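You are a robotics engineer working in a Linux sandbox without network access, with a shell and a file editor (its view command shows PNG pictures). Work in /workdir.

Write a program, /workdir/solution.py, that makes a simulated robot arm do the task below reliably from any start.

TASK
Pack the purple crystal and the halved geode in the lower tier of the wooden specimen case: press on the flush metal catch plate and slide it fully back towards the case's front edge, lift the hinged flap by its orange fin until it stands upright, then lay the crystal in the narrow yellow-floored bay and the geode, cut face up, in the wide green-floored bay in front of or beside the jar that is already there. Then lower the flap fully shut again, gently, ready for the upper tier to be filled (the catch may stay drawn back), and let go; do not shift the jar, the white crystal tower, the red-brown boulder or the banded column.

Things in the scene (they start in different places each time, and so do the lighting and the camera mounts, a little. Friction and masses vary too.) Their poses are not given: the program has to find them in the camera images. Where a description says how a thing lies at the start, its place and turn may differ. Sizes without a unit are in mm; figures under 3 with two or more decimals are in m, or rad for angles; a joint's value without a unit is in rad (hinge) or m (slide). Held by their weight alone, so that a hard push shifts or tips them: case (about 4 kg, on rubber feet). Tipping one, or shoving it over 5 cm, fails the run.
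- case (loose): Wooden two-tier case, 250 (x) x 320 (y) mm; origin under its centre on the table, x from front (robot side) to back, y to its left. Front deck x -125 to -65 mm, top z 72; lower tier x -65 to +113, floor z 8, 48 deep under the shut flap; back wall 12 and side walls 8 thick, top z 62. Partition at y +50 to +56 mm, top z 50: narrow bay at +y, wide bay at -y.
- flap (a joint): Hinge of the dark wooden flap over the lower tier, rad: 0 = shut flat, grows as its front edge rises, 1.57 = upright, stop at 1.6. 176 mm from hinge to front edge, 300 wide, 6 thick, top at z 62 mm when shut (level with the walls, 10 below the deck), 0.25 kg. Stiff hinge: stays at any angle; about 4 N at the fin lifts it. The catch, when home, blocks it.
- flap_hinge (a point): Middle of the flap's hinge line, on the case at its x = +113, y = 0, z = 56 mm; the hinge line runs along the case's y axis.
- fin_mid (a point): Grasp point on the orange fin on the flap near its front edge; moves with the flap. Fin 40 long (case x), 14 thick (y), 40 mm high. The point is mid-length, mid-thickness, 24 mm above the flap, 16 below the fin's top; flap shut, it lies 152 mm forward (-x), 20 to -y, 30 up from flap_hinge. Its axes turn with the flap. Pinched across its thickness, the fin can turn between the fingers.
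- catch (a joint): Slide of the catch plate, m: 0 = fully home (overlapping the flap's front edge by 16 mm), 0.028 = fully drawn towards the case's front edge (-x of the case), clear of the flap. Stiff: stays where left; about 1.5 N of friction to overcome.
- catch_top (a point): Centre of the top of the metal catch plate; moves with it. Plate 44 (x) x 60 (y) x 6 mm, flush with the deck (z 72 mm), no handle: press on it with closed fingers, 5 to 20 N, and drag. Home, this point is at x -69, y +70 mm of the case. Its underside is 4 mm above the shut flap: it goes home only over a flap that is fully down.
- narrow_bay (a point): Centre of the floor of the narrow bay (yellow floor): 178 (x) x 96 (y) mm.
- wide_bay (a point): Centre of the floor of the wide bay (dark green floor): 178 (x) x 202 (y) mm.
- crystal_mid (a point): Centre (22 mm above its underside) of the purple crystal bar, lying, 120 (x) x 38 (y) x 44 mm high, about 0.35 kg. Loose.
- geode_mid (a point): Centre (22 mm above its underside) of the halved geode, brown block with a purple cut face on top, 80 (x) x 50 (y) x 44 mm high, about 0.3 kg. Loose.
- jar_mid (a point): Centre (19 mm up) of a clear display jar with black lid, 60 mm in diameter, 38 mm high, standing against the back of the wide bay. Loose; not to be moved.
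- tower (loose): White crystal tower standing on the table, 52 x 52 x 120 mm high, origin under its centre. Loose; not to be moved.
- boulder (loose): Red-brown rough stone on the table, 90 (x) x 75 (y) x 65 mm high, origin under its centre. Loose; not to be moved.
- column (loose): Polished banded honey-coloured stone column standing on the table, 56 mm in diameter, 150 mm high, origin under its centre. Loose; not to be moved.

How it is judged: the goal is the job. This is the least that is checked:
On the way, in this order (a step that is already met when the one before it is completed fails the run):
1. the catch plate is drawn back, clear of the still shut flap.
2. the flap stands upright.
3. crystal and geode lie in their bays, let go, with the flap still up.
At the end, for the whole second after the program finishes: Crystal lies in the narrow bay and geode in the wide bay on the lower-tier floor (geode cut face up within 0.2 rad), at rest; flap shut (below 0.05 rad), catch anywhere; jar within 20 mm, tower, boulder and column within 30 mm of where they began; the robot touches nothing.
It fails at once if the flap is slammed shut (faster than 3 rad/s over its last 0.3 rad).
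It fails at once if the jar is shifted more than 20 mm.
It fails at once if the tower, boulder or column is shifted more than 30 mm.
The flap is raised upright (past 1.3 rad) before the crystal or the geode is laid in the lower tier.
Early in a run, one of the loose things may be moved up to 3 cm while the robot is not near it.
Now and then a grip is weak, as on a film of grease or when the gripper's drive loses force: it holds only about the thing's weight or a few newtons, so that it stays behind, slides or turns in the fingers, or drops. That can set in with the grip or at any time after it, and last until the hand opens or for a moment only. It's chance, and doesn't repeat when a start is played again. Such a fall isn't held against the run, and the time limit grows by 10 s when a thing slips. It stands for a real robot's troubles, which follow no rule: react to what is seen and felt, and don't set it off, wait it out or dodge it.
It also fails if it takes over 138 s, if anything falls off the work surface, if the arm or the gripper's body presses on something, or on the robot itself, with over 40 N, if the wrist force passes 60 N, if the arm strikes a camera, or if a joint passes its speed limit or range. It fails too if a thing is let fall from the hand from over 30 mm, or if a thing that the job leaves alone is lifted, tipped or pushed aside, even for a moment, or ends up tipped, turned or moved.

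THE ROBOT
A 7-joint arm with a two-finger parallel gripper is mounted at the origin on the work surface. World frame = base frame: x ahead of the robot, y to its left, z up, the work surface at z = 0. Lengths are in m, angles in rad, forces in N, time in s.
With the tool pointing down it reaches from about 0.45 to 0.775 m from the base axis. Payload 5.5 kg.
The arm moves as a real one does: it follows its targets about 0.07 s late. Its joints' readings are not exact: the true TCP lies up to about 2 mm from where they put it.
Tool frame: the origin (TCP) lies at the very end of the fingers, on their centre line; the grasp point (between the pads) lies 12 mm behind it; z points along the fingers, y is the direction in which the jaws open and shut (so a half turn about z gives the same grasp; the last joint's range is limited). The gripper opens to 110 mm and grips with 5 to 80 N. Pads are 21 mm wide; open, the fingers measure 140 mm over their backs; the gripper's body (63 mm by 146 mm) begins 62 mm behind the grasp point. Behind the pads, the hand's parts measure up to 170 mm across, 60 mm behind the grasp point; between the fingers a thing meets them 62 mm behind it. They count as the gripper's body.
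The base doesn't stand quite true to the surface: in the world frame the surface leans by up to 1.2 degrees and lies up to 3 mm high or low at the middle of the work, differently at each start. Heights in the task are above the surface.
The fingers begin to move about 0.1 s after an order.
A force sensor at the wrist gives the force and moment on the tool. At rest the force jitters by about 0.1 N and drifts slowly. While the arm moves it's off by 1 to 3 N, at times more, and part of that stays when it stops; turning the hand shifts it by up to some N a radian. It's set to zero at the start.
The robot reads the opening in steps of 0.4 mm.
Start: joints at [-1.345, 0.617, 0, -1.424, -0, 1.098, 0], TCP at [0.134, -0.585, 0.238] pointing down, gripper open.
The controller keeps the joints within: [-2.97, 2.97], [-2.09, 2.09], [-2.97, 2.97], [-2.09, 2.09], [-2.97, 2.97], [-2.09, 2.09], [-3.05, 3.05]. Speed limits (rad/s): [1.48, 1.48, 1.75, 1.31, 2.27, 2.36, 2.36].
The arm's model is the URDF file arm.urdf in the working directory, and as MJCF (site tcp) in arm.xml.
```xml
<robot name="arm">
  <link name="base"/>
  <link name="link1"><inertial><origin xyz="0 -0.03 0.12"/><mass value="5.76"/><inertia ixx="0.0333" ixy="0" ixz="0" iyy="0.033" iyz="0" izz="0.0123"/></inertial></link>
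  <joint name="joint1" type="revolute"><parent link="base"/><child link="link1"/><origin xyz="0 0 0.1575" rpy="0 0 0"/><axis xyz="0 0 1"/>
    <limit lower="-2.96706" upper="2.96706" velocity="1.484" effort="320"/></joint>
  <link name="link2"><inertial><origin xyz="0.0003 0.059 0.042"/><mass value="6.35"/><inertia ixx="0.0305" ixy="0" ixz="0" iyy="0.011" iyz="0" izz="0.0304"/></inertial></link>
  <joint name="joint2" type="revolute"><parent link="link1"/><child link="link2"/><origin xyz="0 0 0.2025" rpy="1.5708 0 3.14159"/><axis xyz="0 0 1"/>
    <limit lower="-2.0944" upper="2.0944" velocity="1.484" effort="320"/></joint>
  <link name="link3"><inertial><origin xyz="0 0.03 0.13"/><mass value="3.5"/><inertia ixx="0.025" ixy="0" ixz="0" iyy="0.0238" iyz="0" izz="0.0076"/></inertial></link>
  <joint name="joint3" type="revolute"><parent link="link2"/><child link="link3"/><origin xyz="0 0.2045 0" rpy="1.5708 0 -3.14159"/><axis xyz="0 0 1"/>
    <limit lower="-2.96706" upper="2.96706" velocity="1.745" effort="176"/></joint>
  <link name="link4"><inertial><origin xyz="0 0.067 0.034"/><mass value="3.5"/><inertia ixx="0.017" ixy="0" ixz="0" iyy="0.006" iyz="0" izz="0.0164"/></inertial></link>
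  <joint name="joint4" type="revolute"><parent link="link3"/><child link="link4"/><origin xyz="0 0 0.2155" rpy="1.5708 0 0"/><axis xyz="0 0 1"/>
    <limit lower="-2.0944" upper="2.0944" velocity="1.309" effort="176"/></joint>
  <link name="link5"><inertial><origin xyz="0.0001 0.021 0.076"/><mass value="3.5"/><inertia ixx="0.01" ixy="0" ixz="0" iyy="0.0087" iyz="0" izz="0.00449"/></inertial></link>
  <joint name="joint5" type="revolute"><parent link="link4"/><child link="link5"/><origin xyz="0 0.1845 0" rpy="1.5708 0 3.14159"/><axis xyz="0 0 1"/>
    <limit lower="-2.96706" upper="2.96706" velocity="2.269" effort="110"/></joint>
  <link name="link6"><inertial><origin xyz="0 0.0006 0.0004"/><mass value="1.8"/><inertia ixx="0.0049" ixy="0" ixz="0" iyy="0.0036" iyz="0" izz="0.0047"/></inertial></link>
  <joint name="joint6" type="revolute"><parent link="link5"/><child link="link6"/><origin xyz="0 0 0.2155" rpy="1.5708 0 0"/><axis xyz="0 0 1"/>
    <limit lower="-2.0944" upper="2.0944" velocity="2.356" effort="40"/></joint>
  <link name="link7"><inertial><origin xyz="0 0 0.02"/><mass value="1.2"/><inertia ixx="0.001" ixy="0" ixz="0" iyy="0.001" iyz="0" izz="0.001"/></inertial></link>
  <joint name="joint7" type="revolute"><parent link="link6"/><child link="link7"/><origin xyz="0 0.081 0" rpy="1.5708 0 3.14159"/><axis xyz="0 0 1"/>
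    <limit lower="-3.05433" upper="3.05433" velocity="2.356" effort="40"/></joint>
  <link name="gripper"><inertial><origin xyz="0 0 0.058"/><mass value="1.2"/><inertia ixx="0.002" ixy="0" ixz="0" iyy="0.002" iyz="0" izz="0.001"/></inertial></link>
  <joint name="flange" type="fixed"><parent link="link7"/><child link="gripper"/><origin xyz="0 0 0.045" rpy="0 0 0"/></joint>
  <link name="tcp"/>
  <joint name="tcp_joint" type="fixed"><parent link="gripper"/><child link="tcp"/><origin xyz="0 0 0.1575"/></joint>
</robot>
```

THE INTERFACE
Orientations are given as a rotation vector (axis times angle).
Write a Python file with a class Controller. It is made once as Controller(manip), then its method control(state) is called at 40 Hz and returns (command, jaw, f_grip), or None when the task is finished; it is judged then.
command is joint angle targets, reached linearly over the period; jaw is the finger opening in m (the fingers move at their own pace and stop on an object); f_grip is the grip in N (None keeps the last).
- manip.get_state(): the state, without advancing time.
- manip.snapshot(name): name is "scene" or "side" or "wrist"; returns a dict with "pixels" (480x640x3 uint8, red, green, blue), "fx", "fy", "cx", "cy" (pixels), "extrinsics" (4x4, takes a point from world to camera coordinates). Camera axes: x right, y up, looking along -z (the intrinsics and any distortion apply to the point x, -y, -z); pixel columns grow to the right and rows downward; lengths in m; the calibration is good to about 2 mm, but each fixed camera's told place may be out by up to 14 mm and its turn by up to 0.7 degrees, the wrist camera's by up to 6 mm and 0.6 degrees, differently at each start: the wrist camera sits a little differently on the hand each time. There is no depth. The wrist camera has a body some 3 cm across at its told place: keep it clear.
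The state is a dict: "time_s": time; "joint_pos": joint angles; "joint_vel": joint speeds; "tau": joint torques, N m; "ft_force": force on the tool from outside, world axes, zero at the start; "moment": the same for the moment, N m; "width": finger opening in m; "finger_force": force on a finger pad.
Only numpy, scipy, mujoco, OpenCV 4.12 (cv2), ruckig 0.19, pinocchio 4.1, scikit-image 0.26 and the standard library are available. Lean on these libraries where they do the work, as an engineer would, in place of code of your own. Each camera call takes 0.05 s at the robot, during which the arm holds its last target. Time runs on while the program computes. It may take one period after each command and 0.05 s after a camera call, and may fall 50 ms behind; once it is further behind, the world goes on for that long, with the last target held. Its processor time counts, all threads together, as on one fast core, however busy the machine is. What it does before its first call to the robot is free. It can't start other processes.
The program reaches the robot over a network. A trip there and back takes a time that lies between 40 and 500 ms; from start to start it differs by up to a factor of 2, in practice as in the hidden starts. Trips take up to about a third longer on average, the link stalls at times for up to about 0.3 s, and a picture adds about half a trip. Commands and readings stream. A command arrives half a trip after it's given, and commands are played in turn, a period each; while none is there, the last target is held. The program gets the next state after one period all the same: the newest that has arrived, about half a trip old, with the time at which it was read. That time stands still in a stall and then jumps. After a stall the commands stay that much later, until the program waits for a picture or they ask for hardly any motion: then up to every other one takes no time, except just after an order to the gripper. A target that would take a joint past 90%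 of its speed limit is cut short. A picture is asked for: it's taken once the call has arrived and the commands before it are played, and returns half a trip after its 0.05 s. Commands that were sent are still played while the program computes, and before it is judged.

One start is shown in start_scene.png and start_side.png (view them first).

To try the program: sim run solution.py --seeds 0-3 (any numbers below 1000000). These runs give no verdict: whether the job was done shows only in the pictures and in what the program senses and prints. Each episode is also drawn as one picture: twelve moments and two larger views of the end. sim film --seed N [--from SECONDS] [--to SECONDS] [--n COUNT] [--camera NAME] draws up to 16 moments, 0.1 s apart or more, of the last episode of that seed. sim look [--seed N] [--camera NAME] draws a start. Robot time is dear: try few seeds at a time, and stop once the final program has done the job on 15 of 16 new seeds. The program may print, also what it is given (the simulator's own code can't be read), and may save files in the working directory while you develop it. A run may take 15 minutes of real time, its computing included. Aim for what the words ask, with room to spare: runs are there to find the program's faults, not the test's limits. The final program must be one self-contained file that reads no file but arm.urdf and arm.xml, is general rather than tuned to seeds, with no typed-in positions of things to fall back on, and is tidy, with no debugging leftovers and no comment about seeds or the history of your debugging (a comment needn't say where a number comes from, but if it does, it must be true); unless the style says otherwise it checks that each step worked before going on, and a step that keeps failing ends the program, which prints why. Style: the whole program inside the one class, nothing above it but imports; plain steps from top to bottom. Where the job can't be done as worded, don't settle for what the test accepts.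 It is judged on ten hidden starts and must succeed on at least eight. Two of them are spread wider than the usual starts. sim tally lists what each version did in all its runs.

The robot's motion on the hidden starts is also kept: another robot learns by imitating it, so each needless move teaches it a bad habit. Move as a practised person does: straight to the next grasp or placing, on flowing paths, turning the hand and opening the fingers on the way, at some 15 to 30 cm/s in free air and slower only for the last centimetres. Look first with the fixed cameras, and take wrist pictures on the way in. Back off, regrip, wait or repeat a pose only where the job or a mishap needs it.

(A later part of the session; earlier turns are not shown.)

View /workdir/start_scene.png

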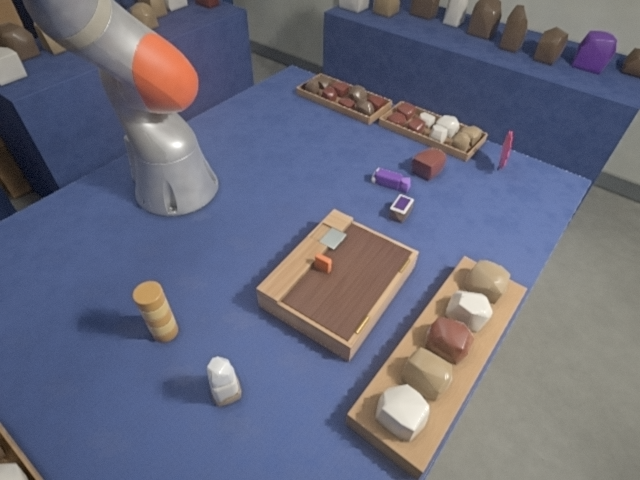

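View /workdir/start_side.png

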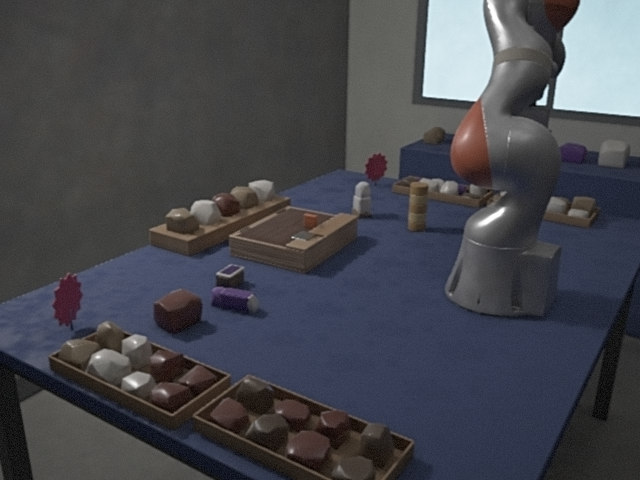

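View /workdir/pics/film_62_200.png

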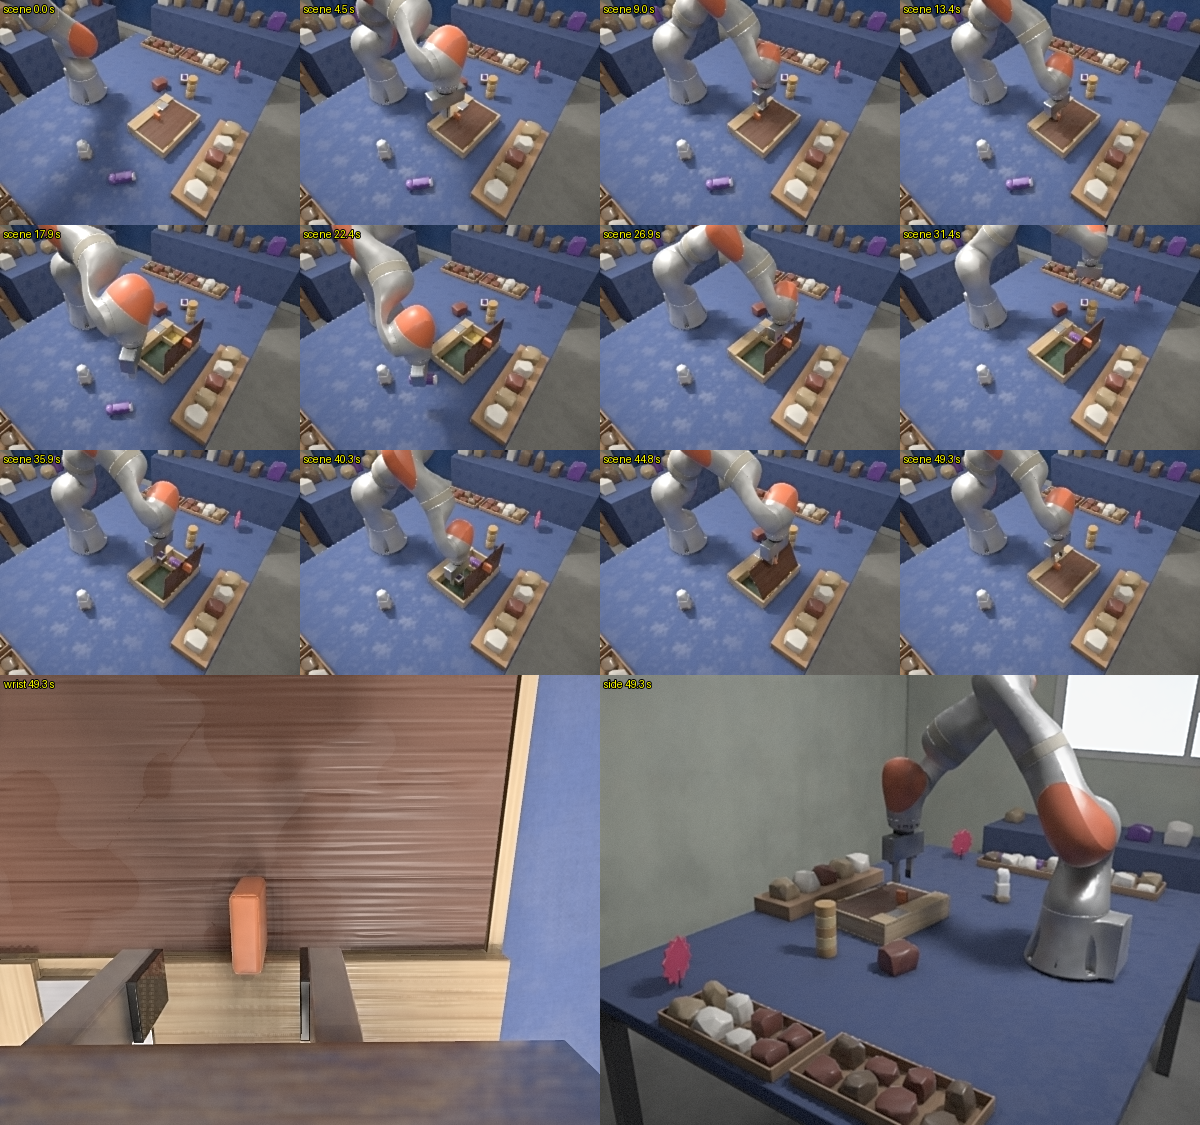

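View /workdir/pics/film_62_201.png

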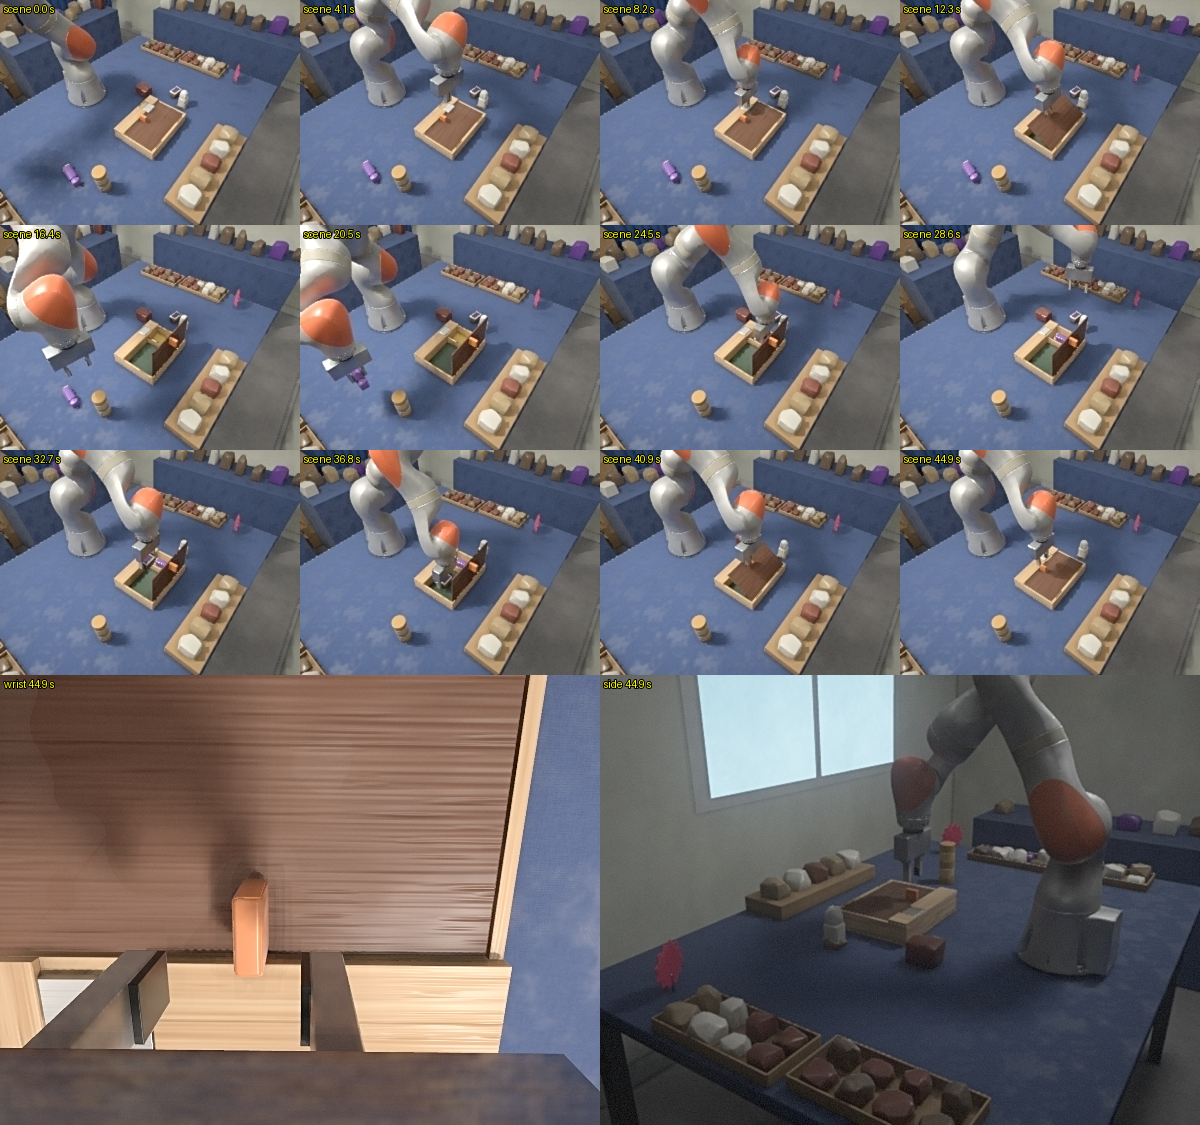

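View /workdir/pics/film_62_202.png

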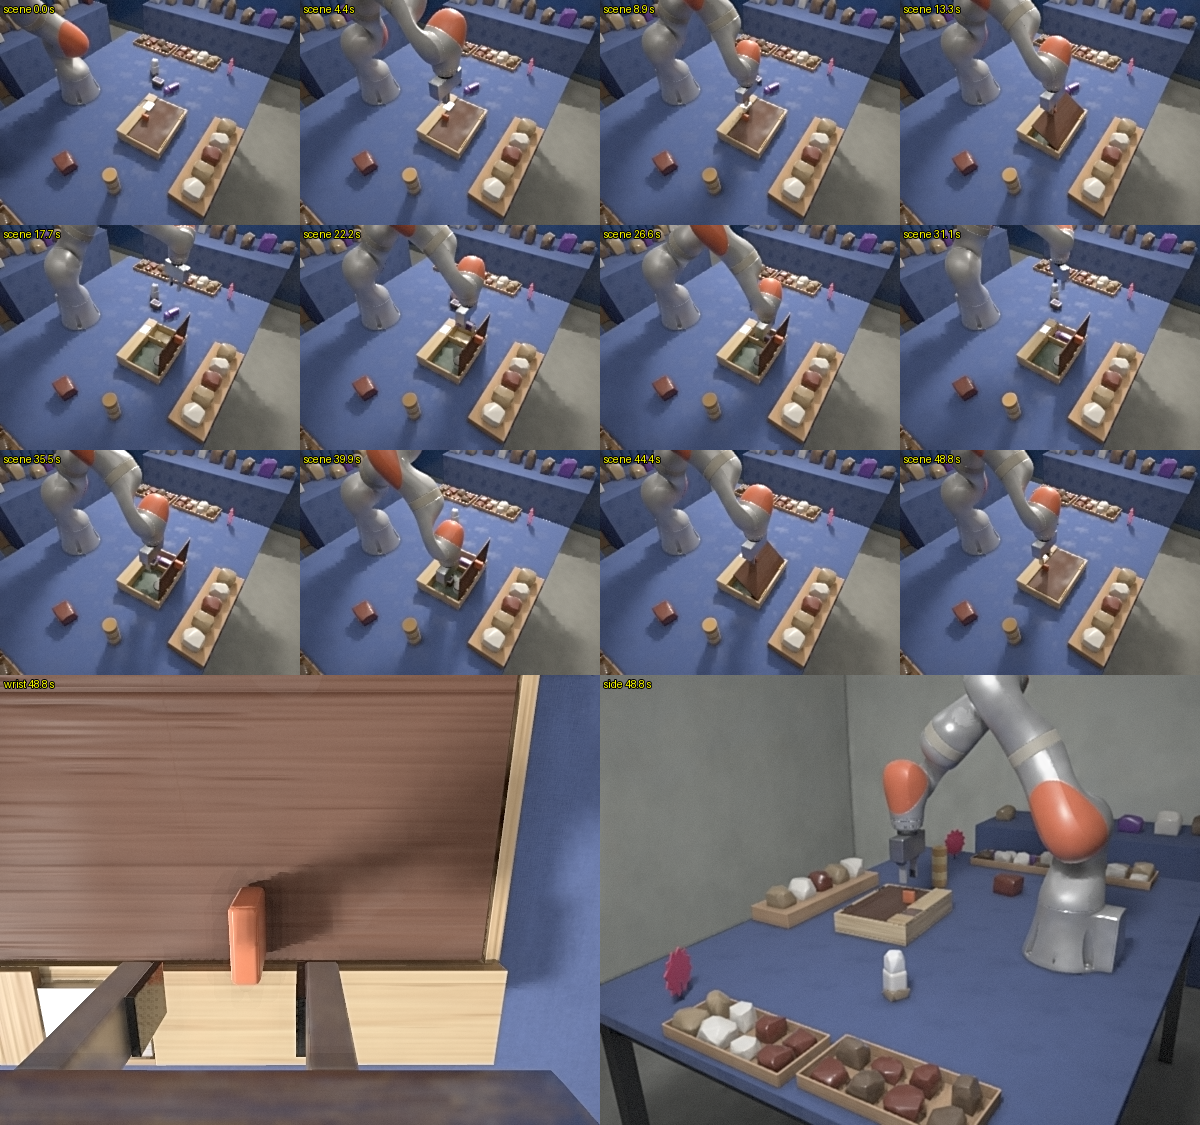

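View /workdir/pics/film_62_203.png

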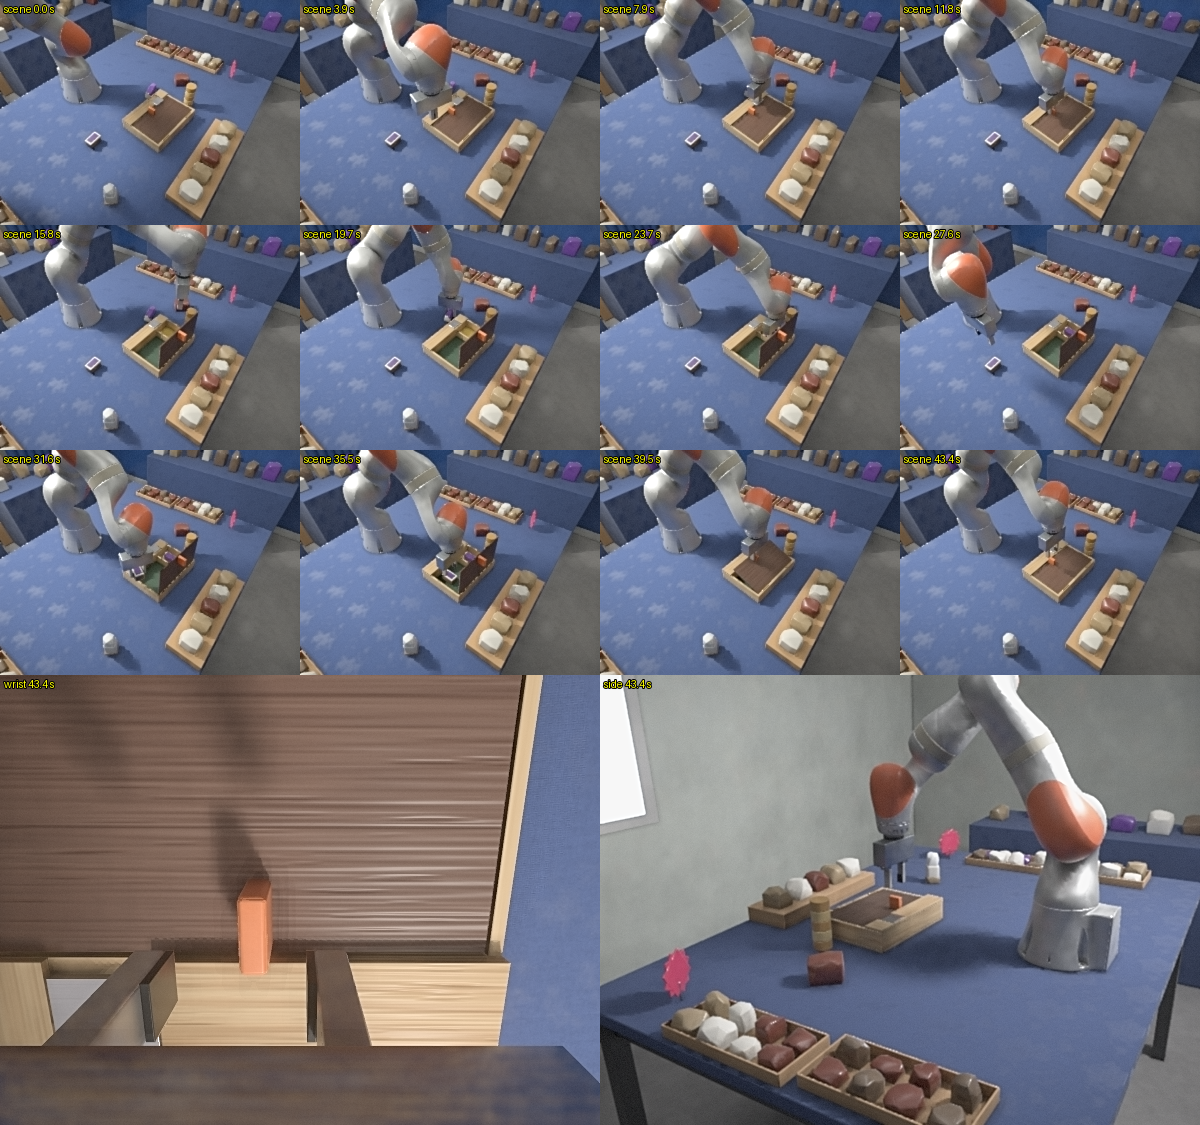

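```bash
cd /workdir && sim run solution.py --seeds 204-209; sim tally | tail -2
```

```text
seed 204: ran (45.27 s, 0.44 s of it while the program computed)
  peaks (forces smoothed over 0.04 s; joint_speed as a share of its limit): {'wrist_N': 21.5, 'joint_speed': 0.69}
  printed:
    Done: crystal and geode packed, flap shut.
seed 205: ran (46.49 s, 0.5 s of it while the program computed)
  peaks (forces smoothed over 0.04 s; joint_speed as a share of its limit): {'wrist_N': 25.91, 'joint_speed': 0.69}
  printed:
    Done: crystal and geode packed, flap shut.
seed 206: ran (45.99 s, 0.52 s of it while the program computed)
  peaks (forces smoothed over 0.04 s; joint_speed as a share of its limit): {'wrist_N': 22.03, 'joint_speed': 0.69}
  printed:
    Done: crystal and geode packed, flap shut.
seed 207: ran (43.48 s, 0.43 s of it while the program computed)
  peaks (forces smoothed over 0.04 s; joint_speed as a share of its limit): {'wrist_N': 24.81, 'joint_speed': 0.69}
  printed:
    Done: crystal and geode packed, flap shut.
seed 208: ran (47.78 s, 0.25 s of it while the program computed)
  peaks (forces smoothed over 0.04 s; joint_speed as a share of its limit): {'wrist_N': 24.04, 'joint_speed': 0.68}
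  printed:
    Done: crystal and geode packed, flap shut.
seed 209: ran (46.83 s, 0.33 s of it while the program computed)
  peaks (forces smoothed over 0.04 s; joint_speed as a share of its limit): {'wrist_N': 21.38, 'joint_speed': 0.69}
  printed:
    Done: crystal and geode packed, flap shut.
seed 204 drawn, picture: /workdir/pics/film_68_204.png
seed 205 drawn, picture: /workdir/pics/film_68_205.png
seed 206 drawn, picture: /workdir/pics/film_68_206.png
seed 207 drawn, picture: /workdir/pics/film_68_207.png
seed 208 drawn, picture: /workdir/pics/film_68_208.png
seed 209 drawn, picture: /workdir/pics/film_68_209.png
6 run
version 12, dev.py: 4 runs, on seeds 18-19,22-23; peak wrist force 26 N, highest fall 0 mm, largest shift of a thing to be left alone 1 mm
version 13, solution.py as it stands: 10 runs, on seeds 200-209; peak wrist force 26 N, highest fall 0 mm, largest shift of a thing to be left alone 1 mm
```

```bash
cd /workdir && sim run solution.py --seeds 210-215; sim tally | tail -1
```

```bash
cd /workdir && cat > sheet.py <<'F'
import sys,glob,cv2,numpy as np
out=sys.argv[1]; rows=[]
for s in sys.argv[2:]:
    im=cv2.imread(sorted(glob.glob(f'pics/film_*_{s}.png'))[0])
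    t=lambda i: im[(i//4)*225:(i//4+1)*225,(i%4)*300:(i%4+1)*300]
    row=np.hstack([t(0),t(7),t(9),t(11),cv2.resize(im[675:,:600],(300,225),interpolation=cv2.INTER_AREA)]).copy()
    cv2.putText(row,s,(5,215),0,0.7,(255,255,255),2); rows.append(row)
cv2.imwrite(out,np.vstack(rows))
F
python3 sheet.py s1.png 204 205 206 207 208 209; python3 sheet.py s2.png 210 211 212 213 214 215
```

```text
seed 210: ran (44.42 s, 0.38 s of it while the program computed)
  peaks (forces smoothed over 0.04 s; joint_speed as a share of its limit): {'wrist_N': 24.26, 'joint_speed': 0.68}
  printed:
    Done: crystal and geode packed, flap shut.
seed 211: ran (47.61 s, 0.53 s of it while the program computed)
  peaks (forces smoothed over 0.04 s; joint_speed as a share of its limit): {'wrist_N': 27.16, 'joint_speed': 0.69}
  printed:
    Done: crystal and geode packed, flap shut.
seed 212: ran (47.29 s, 0.42 s of it while the program computed)
  peaks (forces smoothed over 0.04 s; joint_speed as a share of its limit): {'wrist_N': 21.11, 'joint_speed': 0.68}
  printed:
    Done: crystal and geode packed, flap shut.
seed 213: ran (46.31 s, 0.42 s of it while the program computed)
  peaks (forces smoothed over 0.04 s; joint_speed as a share of its limit): {'wrist_N': 28.35, 'joint_speed': 0.68}
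  printed:
    Done: crystal and geode packed, flap shut.
seed 214: ran (46.44 s, 0.33 s of it while the program computed)
  peaks (forces smoothed over 0.04 s; joint_speed as a share of its limit): {'wrist_N': 22.69, 'joint_speed': 0.64}
  printed:
    Done: crystal and geode packed, flap shut.
seed 215: ran (50.5 s, 0.41 s of it while the program computed)
  peaks (forces smoothed over 0.04 s; joint_speed as a share of its limit): {'wrist_N': 19.85, 'joint_speed': 0.69}
  printed:
    The crystal slipped from the fingers.
    Done: crystal and geode packed, flap shut.
seed 210 drawn, picture: /workdir/pics/film_74_210.png
seed 211 drawn, picture: /workdir/pics/film_74_211.png
seed 212 drawn, picture: /workdir/pics/film_74_212.png
seed 213 drawn, picture: /workdir/pics/film_74_213.png
seed 214 drawn, picture: /workdir/pics/film_74_214.png
seed 215 drawn, picture: /workdir/pics/film_74_215.png
6 run
version 13, solution.py as it stands: 16 runs, on seeds 200-215; peak wrist force 28 N, highest fall 0 mm, largest shift of a thing to be left alone 1 mm
```

View /workdir/s1.png

View /workdir/s2.png

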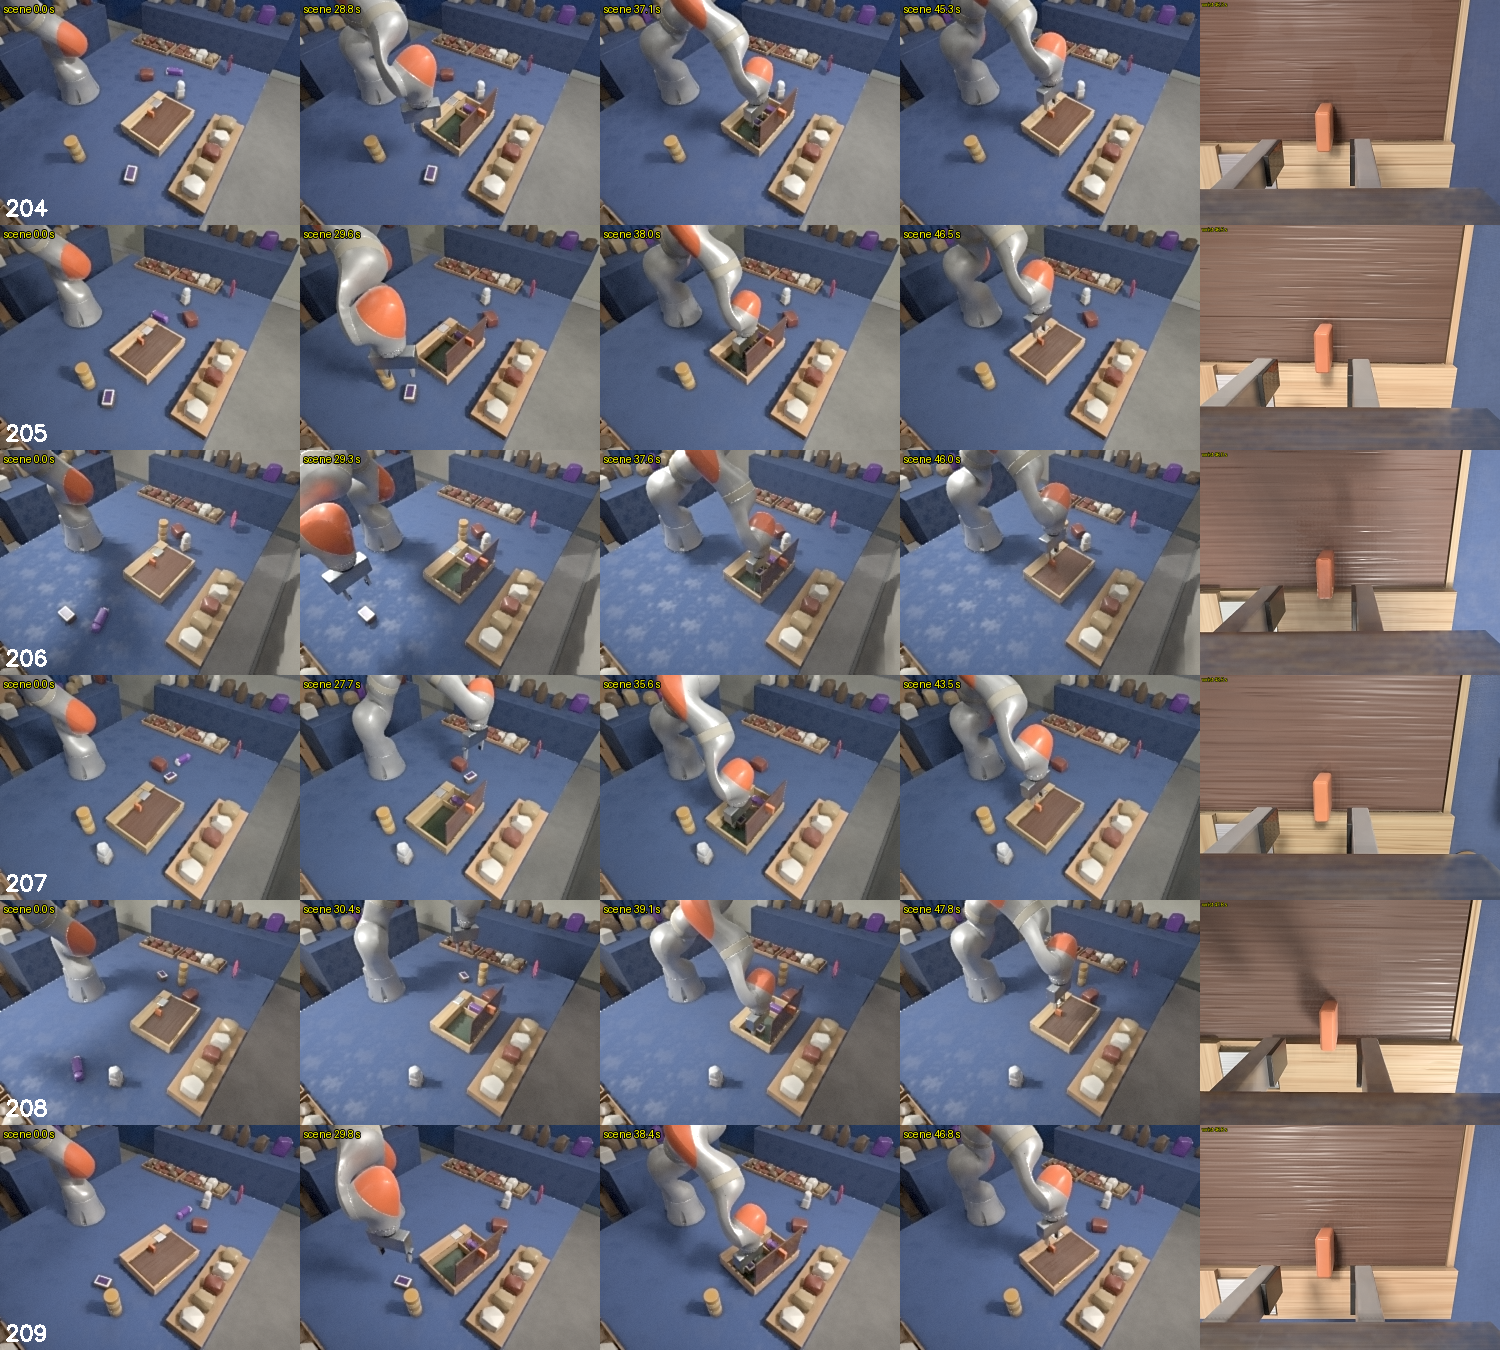

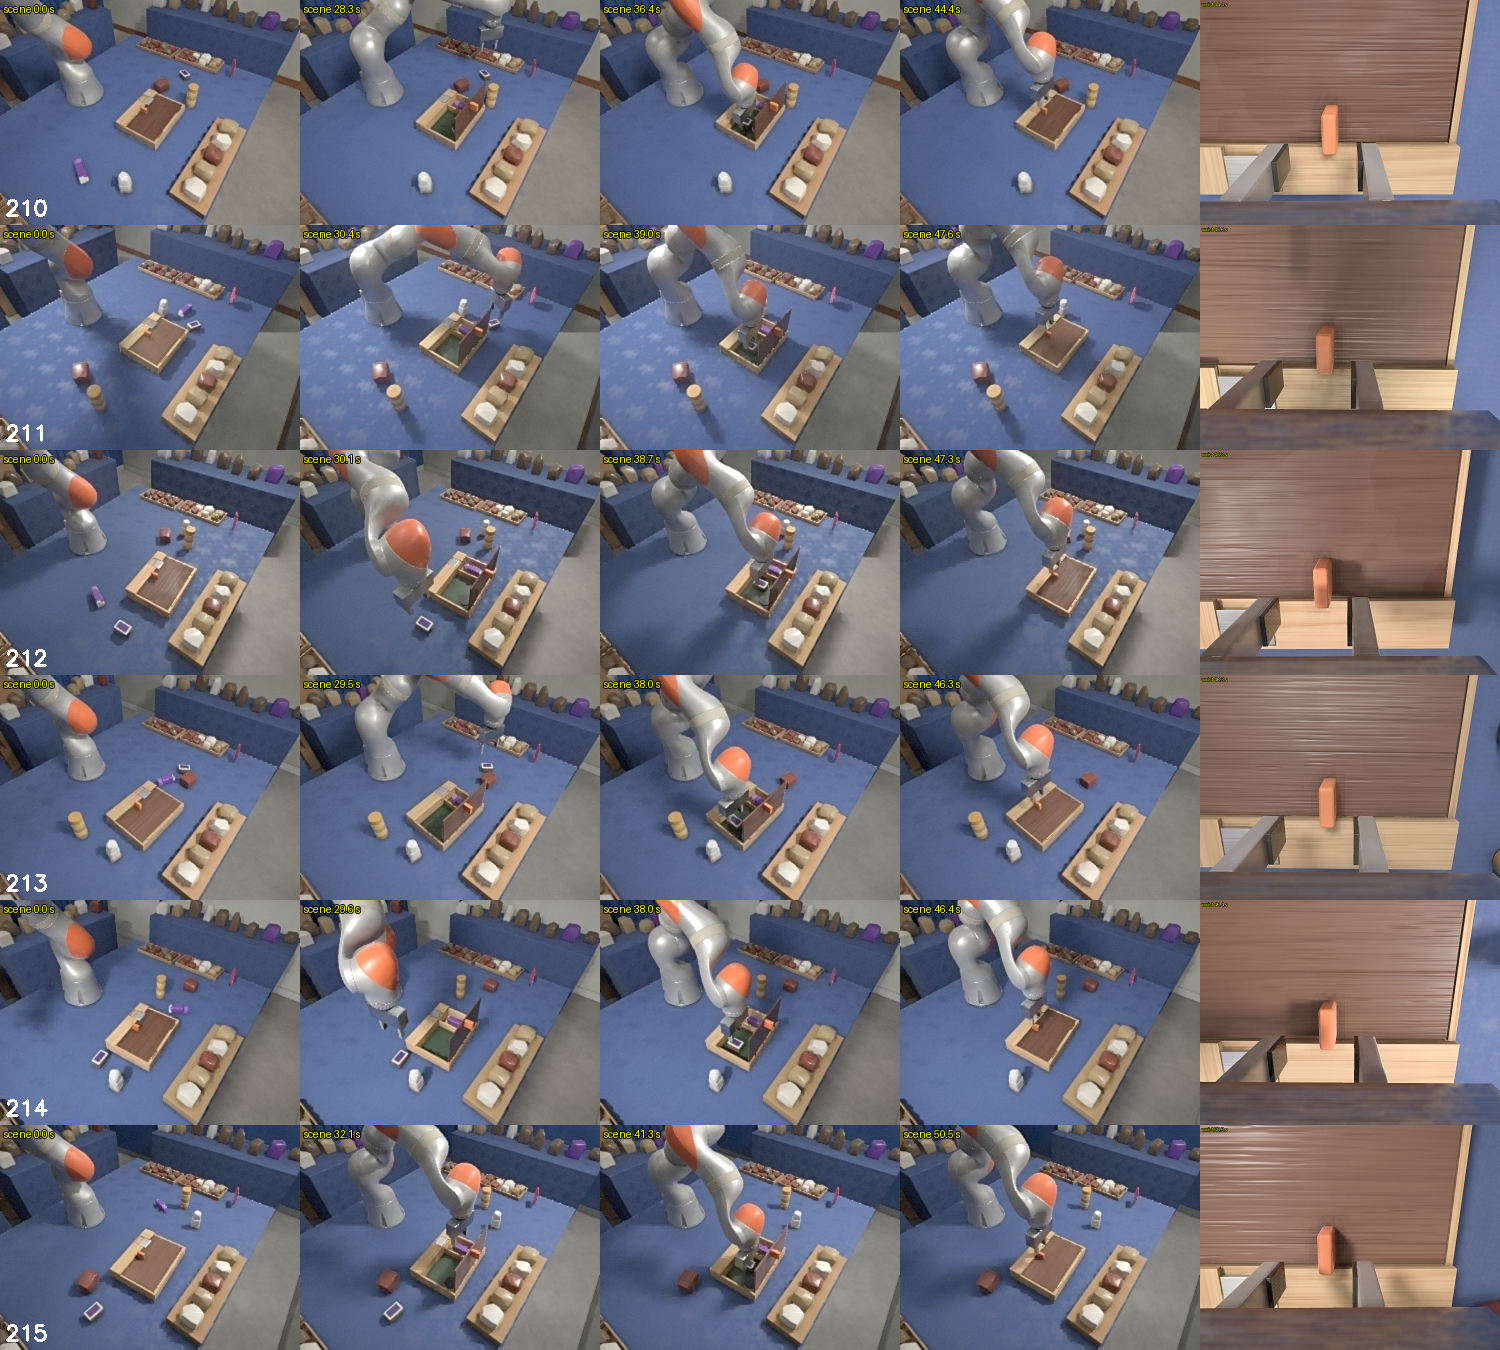

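```bash
cd /workdir && python3 - <<'F'
import subprocess,re,cv2,numpy as np
ends={200:49.26,201:44.93,202:48.78,203:43.4,204:45.27,205:46.49,206:45.99,207:43.48,208:47.78,209:46.83,210:44.42,211:47.61,212:47.29,213:46.31,214:46.44,215:50.5}
tiles=[]
for s,t in ends.items():
    o=subprocess.run(f'sim film --seed {s} --from {t-6.9:.1f} --to {t-6.5:.1f} --n 2 --camera wrist',shell=True,capture_output=True,text=True).stdout
    p=re.search(r'(/workdir/\S+png)',o)[1]; im=cv2.imread(p)
    if s==200: print(o,im.shape)
    h,w=im.shape[:2]; tile=cv2.resize(im[:,:int(h*4/3)],(380,285),interpolation=cv2.INTER_AREA)
    cv2.putText(tile,str(s),(5,275),0,0.7,(255,255,255),2); tiles.append(tile)
cv2.imwrite('s3.png',np.vstack([np.hstack(tiles[i:i+4]) for i in range(0,16,4)]))
F
sim film --seed 215 --from 18 --to 28 --n 16 --camera wrist
```

View /workdir/s3.png

```text
picture: /workdir/pics/part_2_200.png
 (450, 1200, 3)
picture: /workdir/pics/part_18_215.png
```

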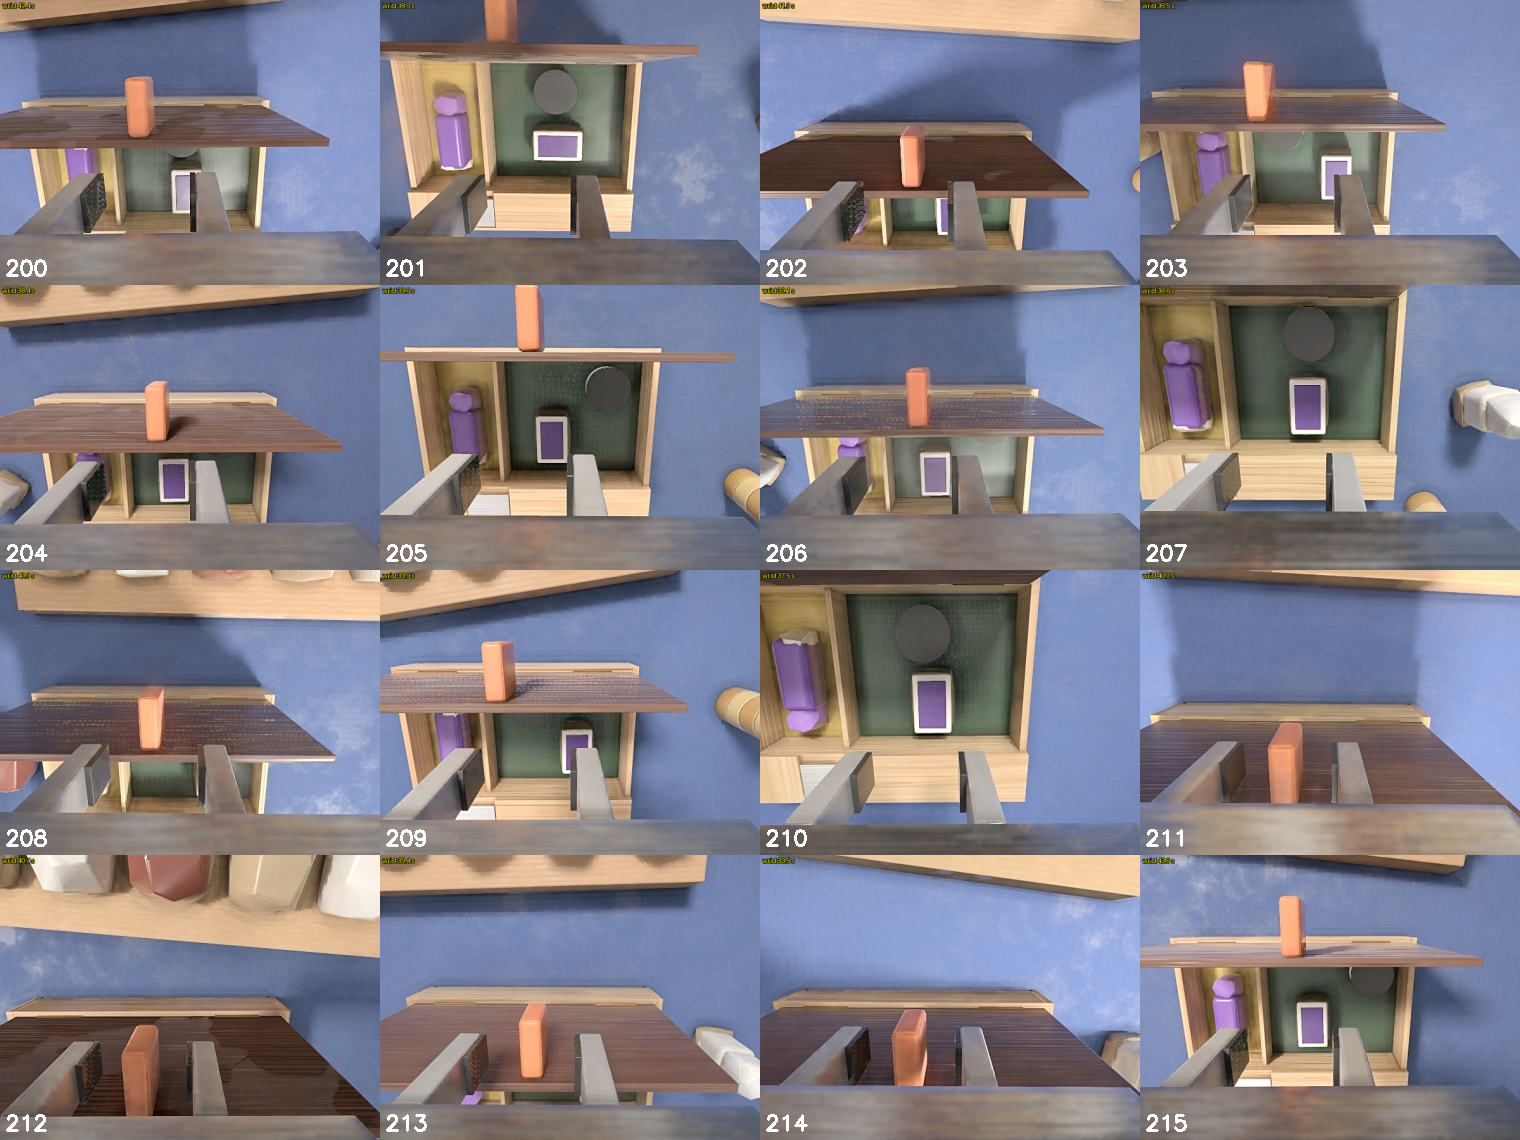

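```bash
cd /workdir && python3 - <<'F'
import subprocess,re,cv2,numpy as np
ts={202:41.1,208:39.9,211:39.3,212:38.9,213:38.3,214:38.3}
tiles=[]
for s,t in ts.items():
    o=subprocess.run(f'sim film --seed {s} --from {t:.1f} --to {t+.3:.1f} --n 2 --camera wrist',shell=True,capture_output=True,text=True).stdout
    im=cv2.imread(re.search(r'(/workdir/\S+png)',o)[1])
    tile=cv2.resize(im[:,600:],(400,300),interpolation=cv2.INTER_AREA)
    cv2.putText(tile,str(s),(5,290),0,0.7,(255,255,255),2); tiles.append(tile)
cv2.imwrite('s3.png',np.vstack([np.hstack(tiles[i:i+3]) for i in (0,3)]))
F
sim tally | tail -1; head -10 solution.py; grep -n -i "seed\|debug\|open(" solution.py
```

View /workdir/s3.png

View /workdir/pics/part_18_215.png

```text
version 13, solution.py as it stands: 16 runs, on seeds 200-215; peak wrist force 28 N, highest fall 0 mm, largest shift of a thing to be left alone 1 mm
import itertools
from types import SimpleNamespace

import cv2
import mujoco
import numpy as np
from scipy.ndimage import convolve1d
from scipy.optimize import least_squares, minimize
from scipy.spatial.transform import Rotation
```

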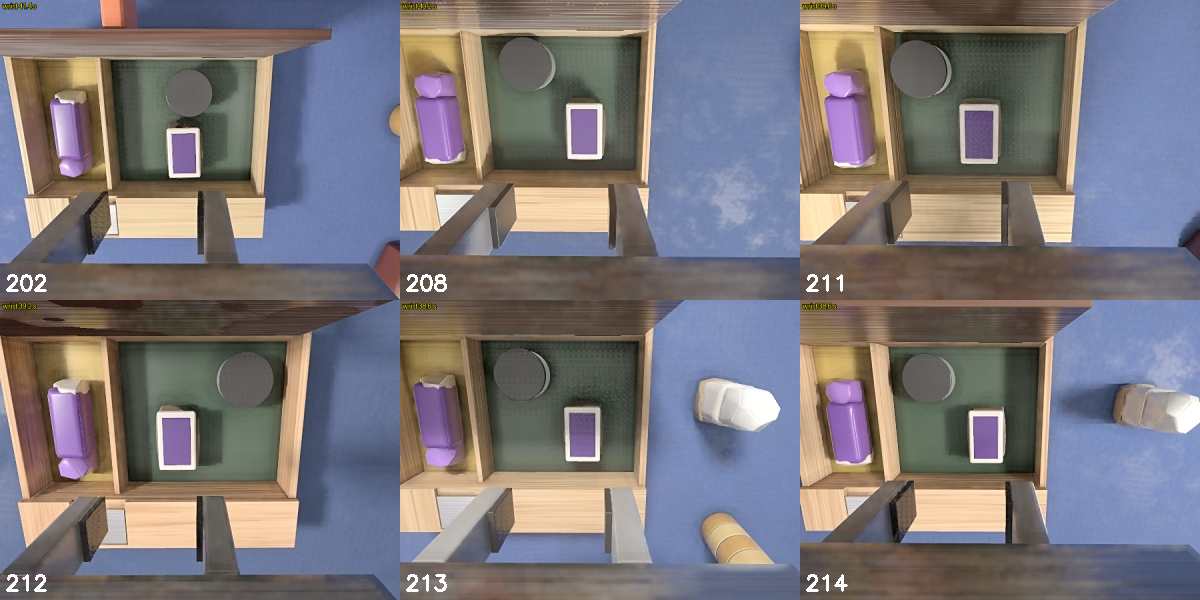

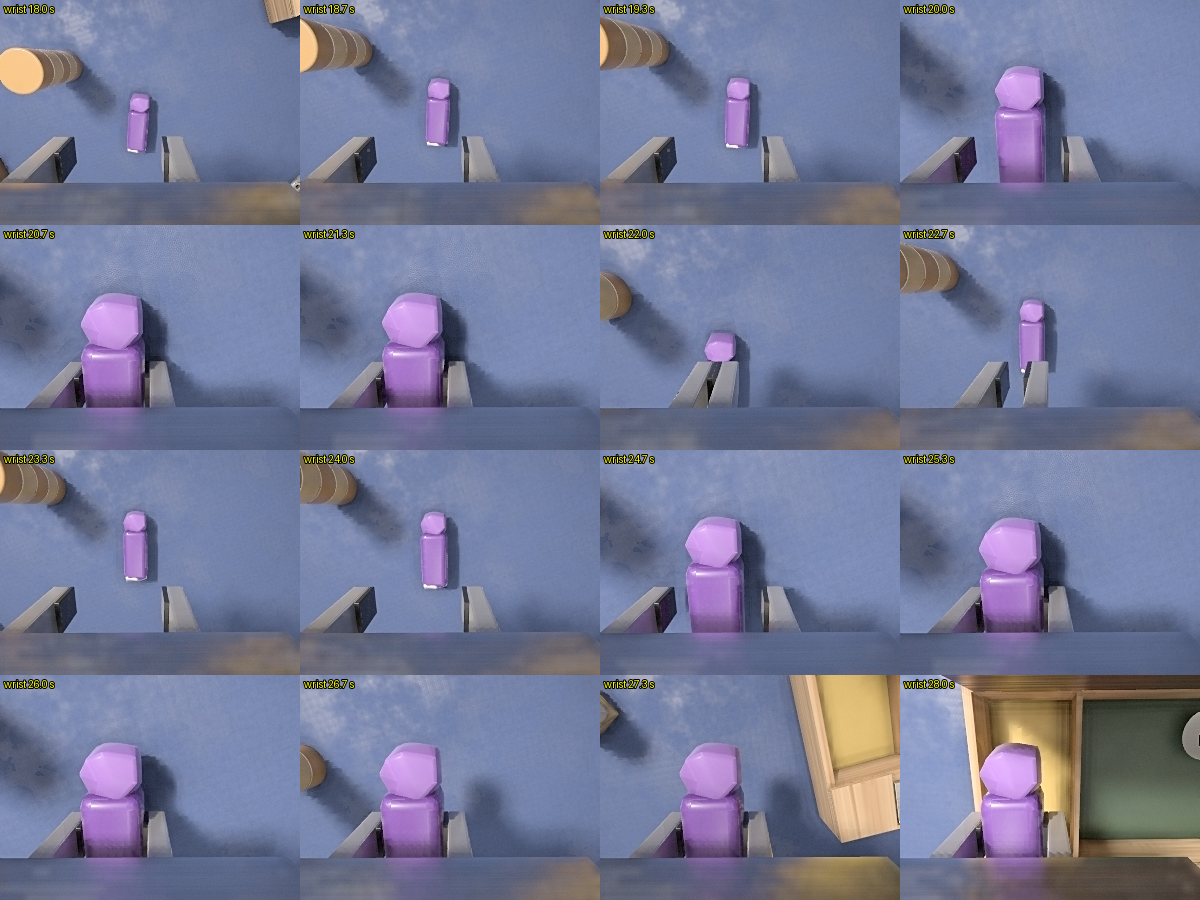

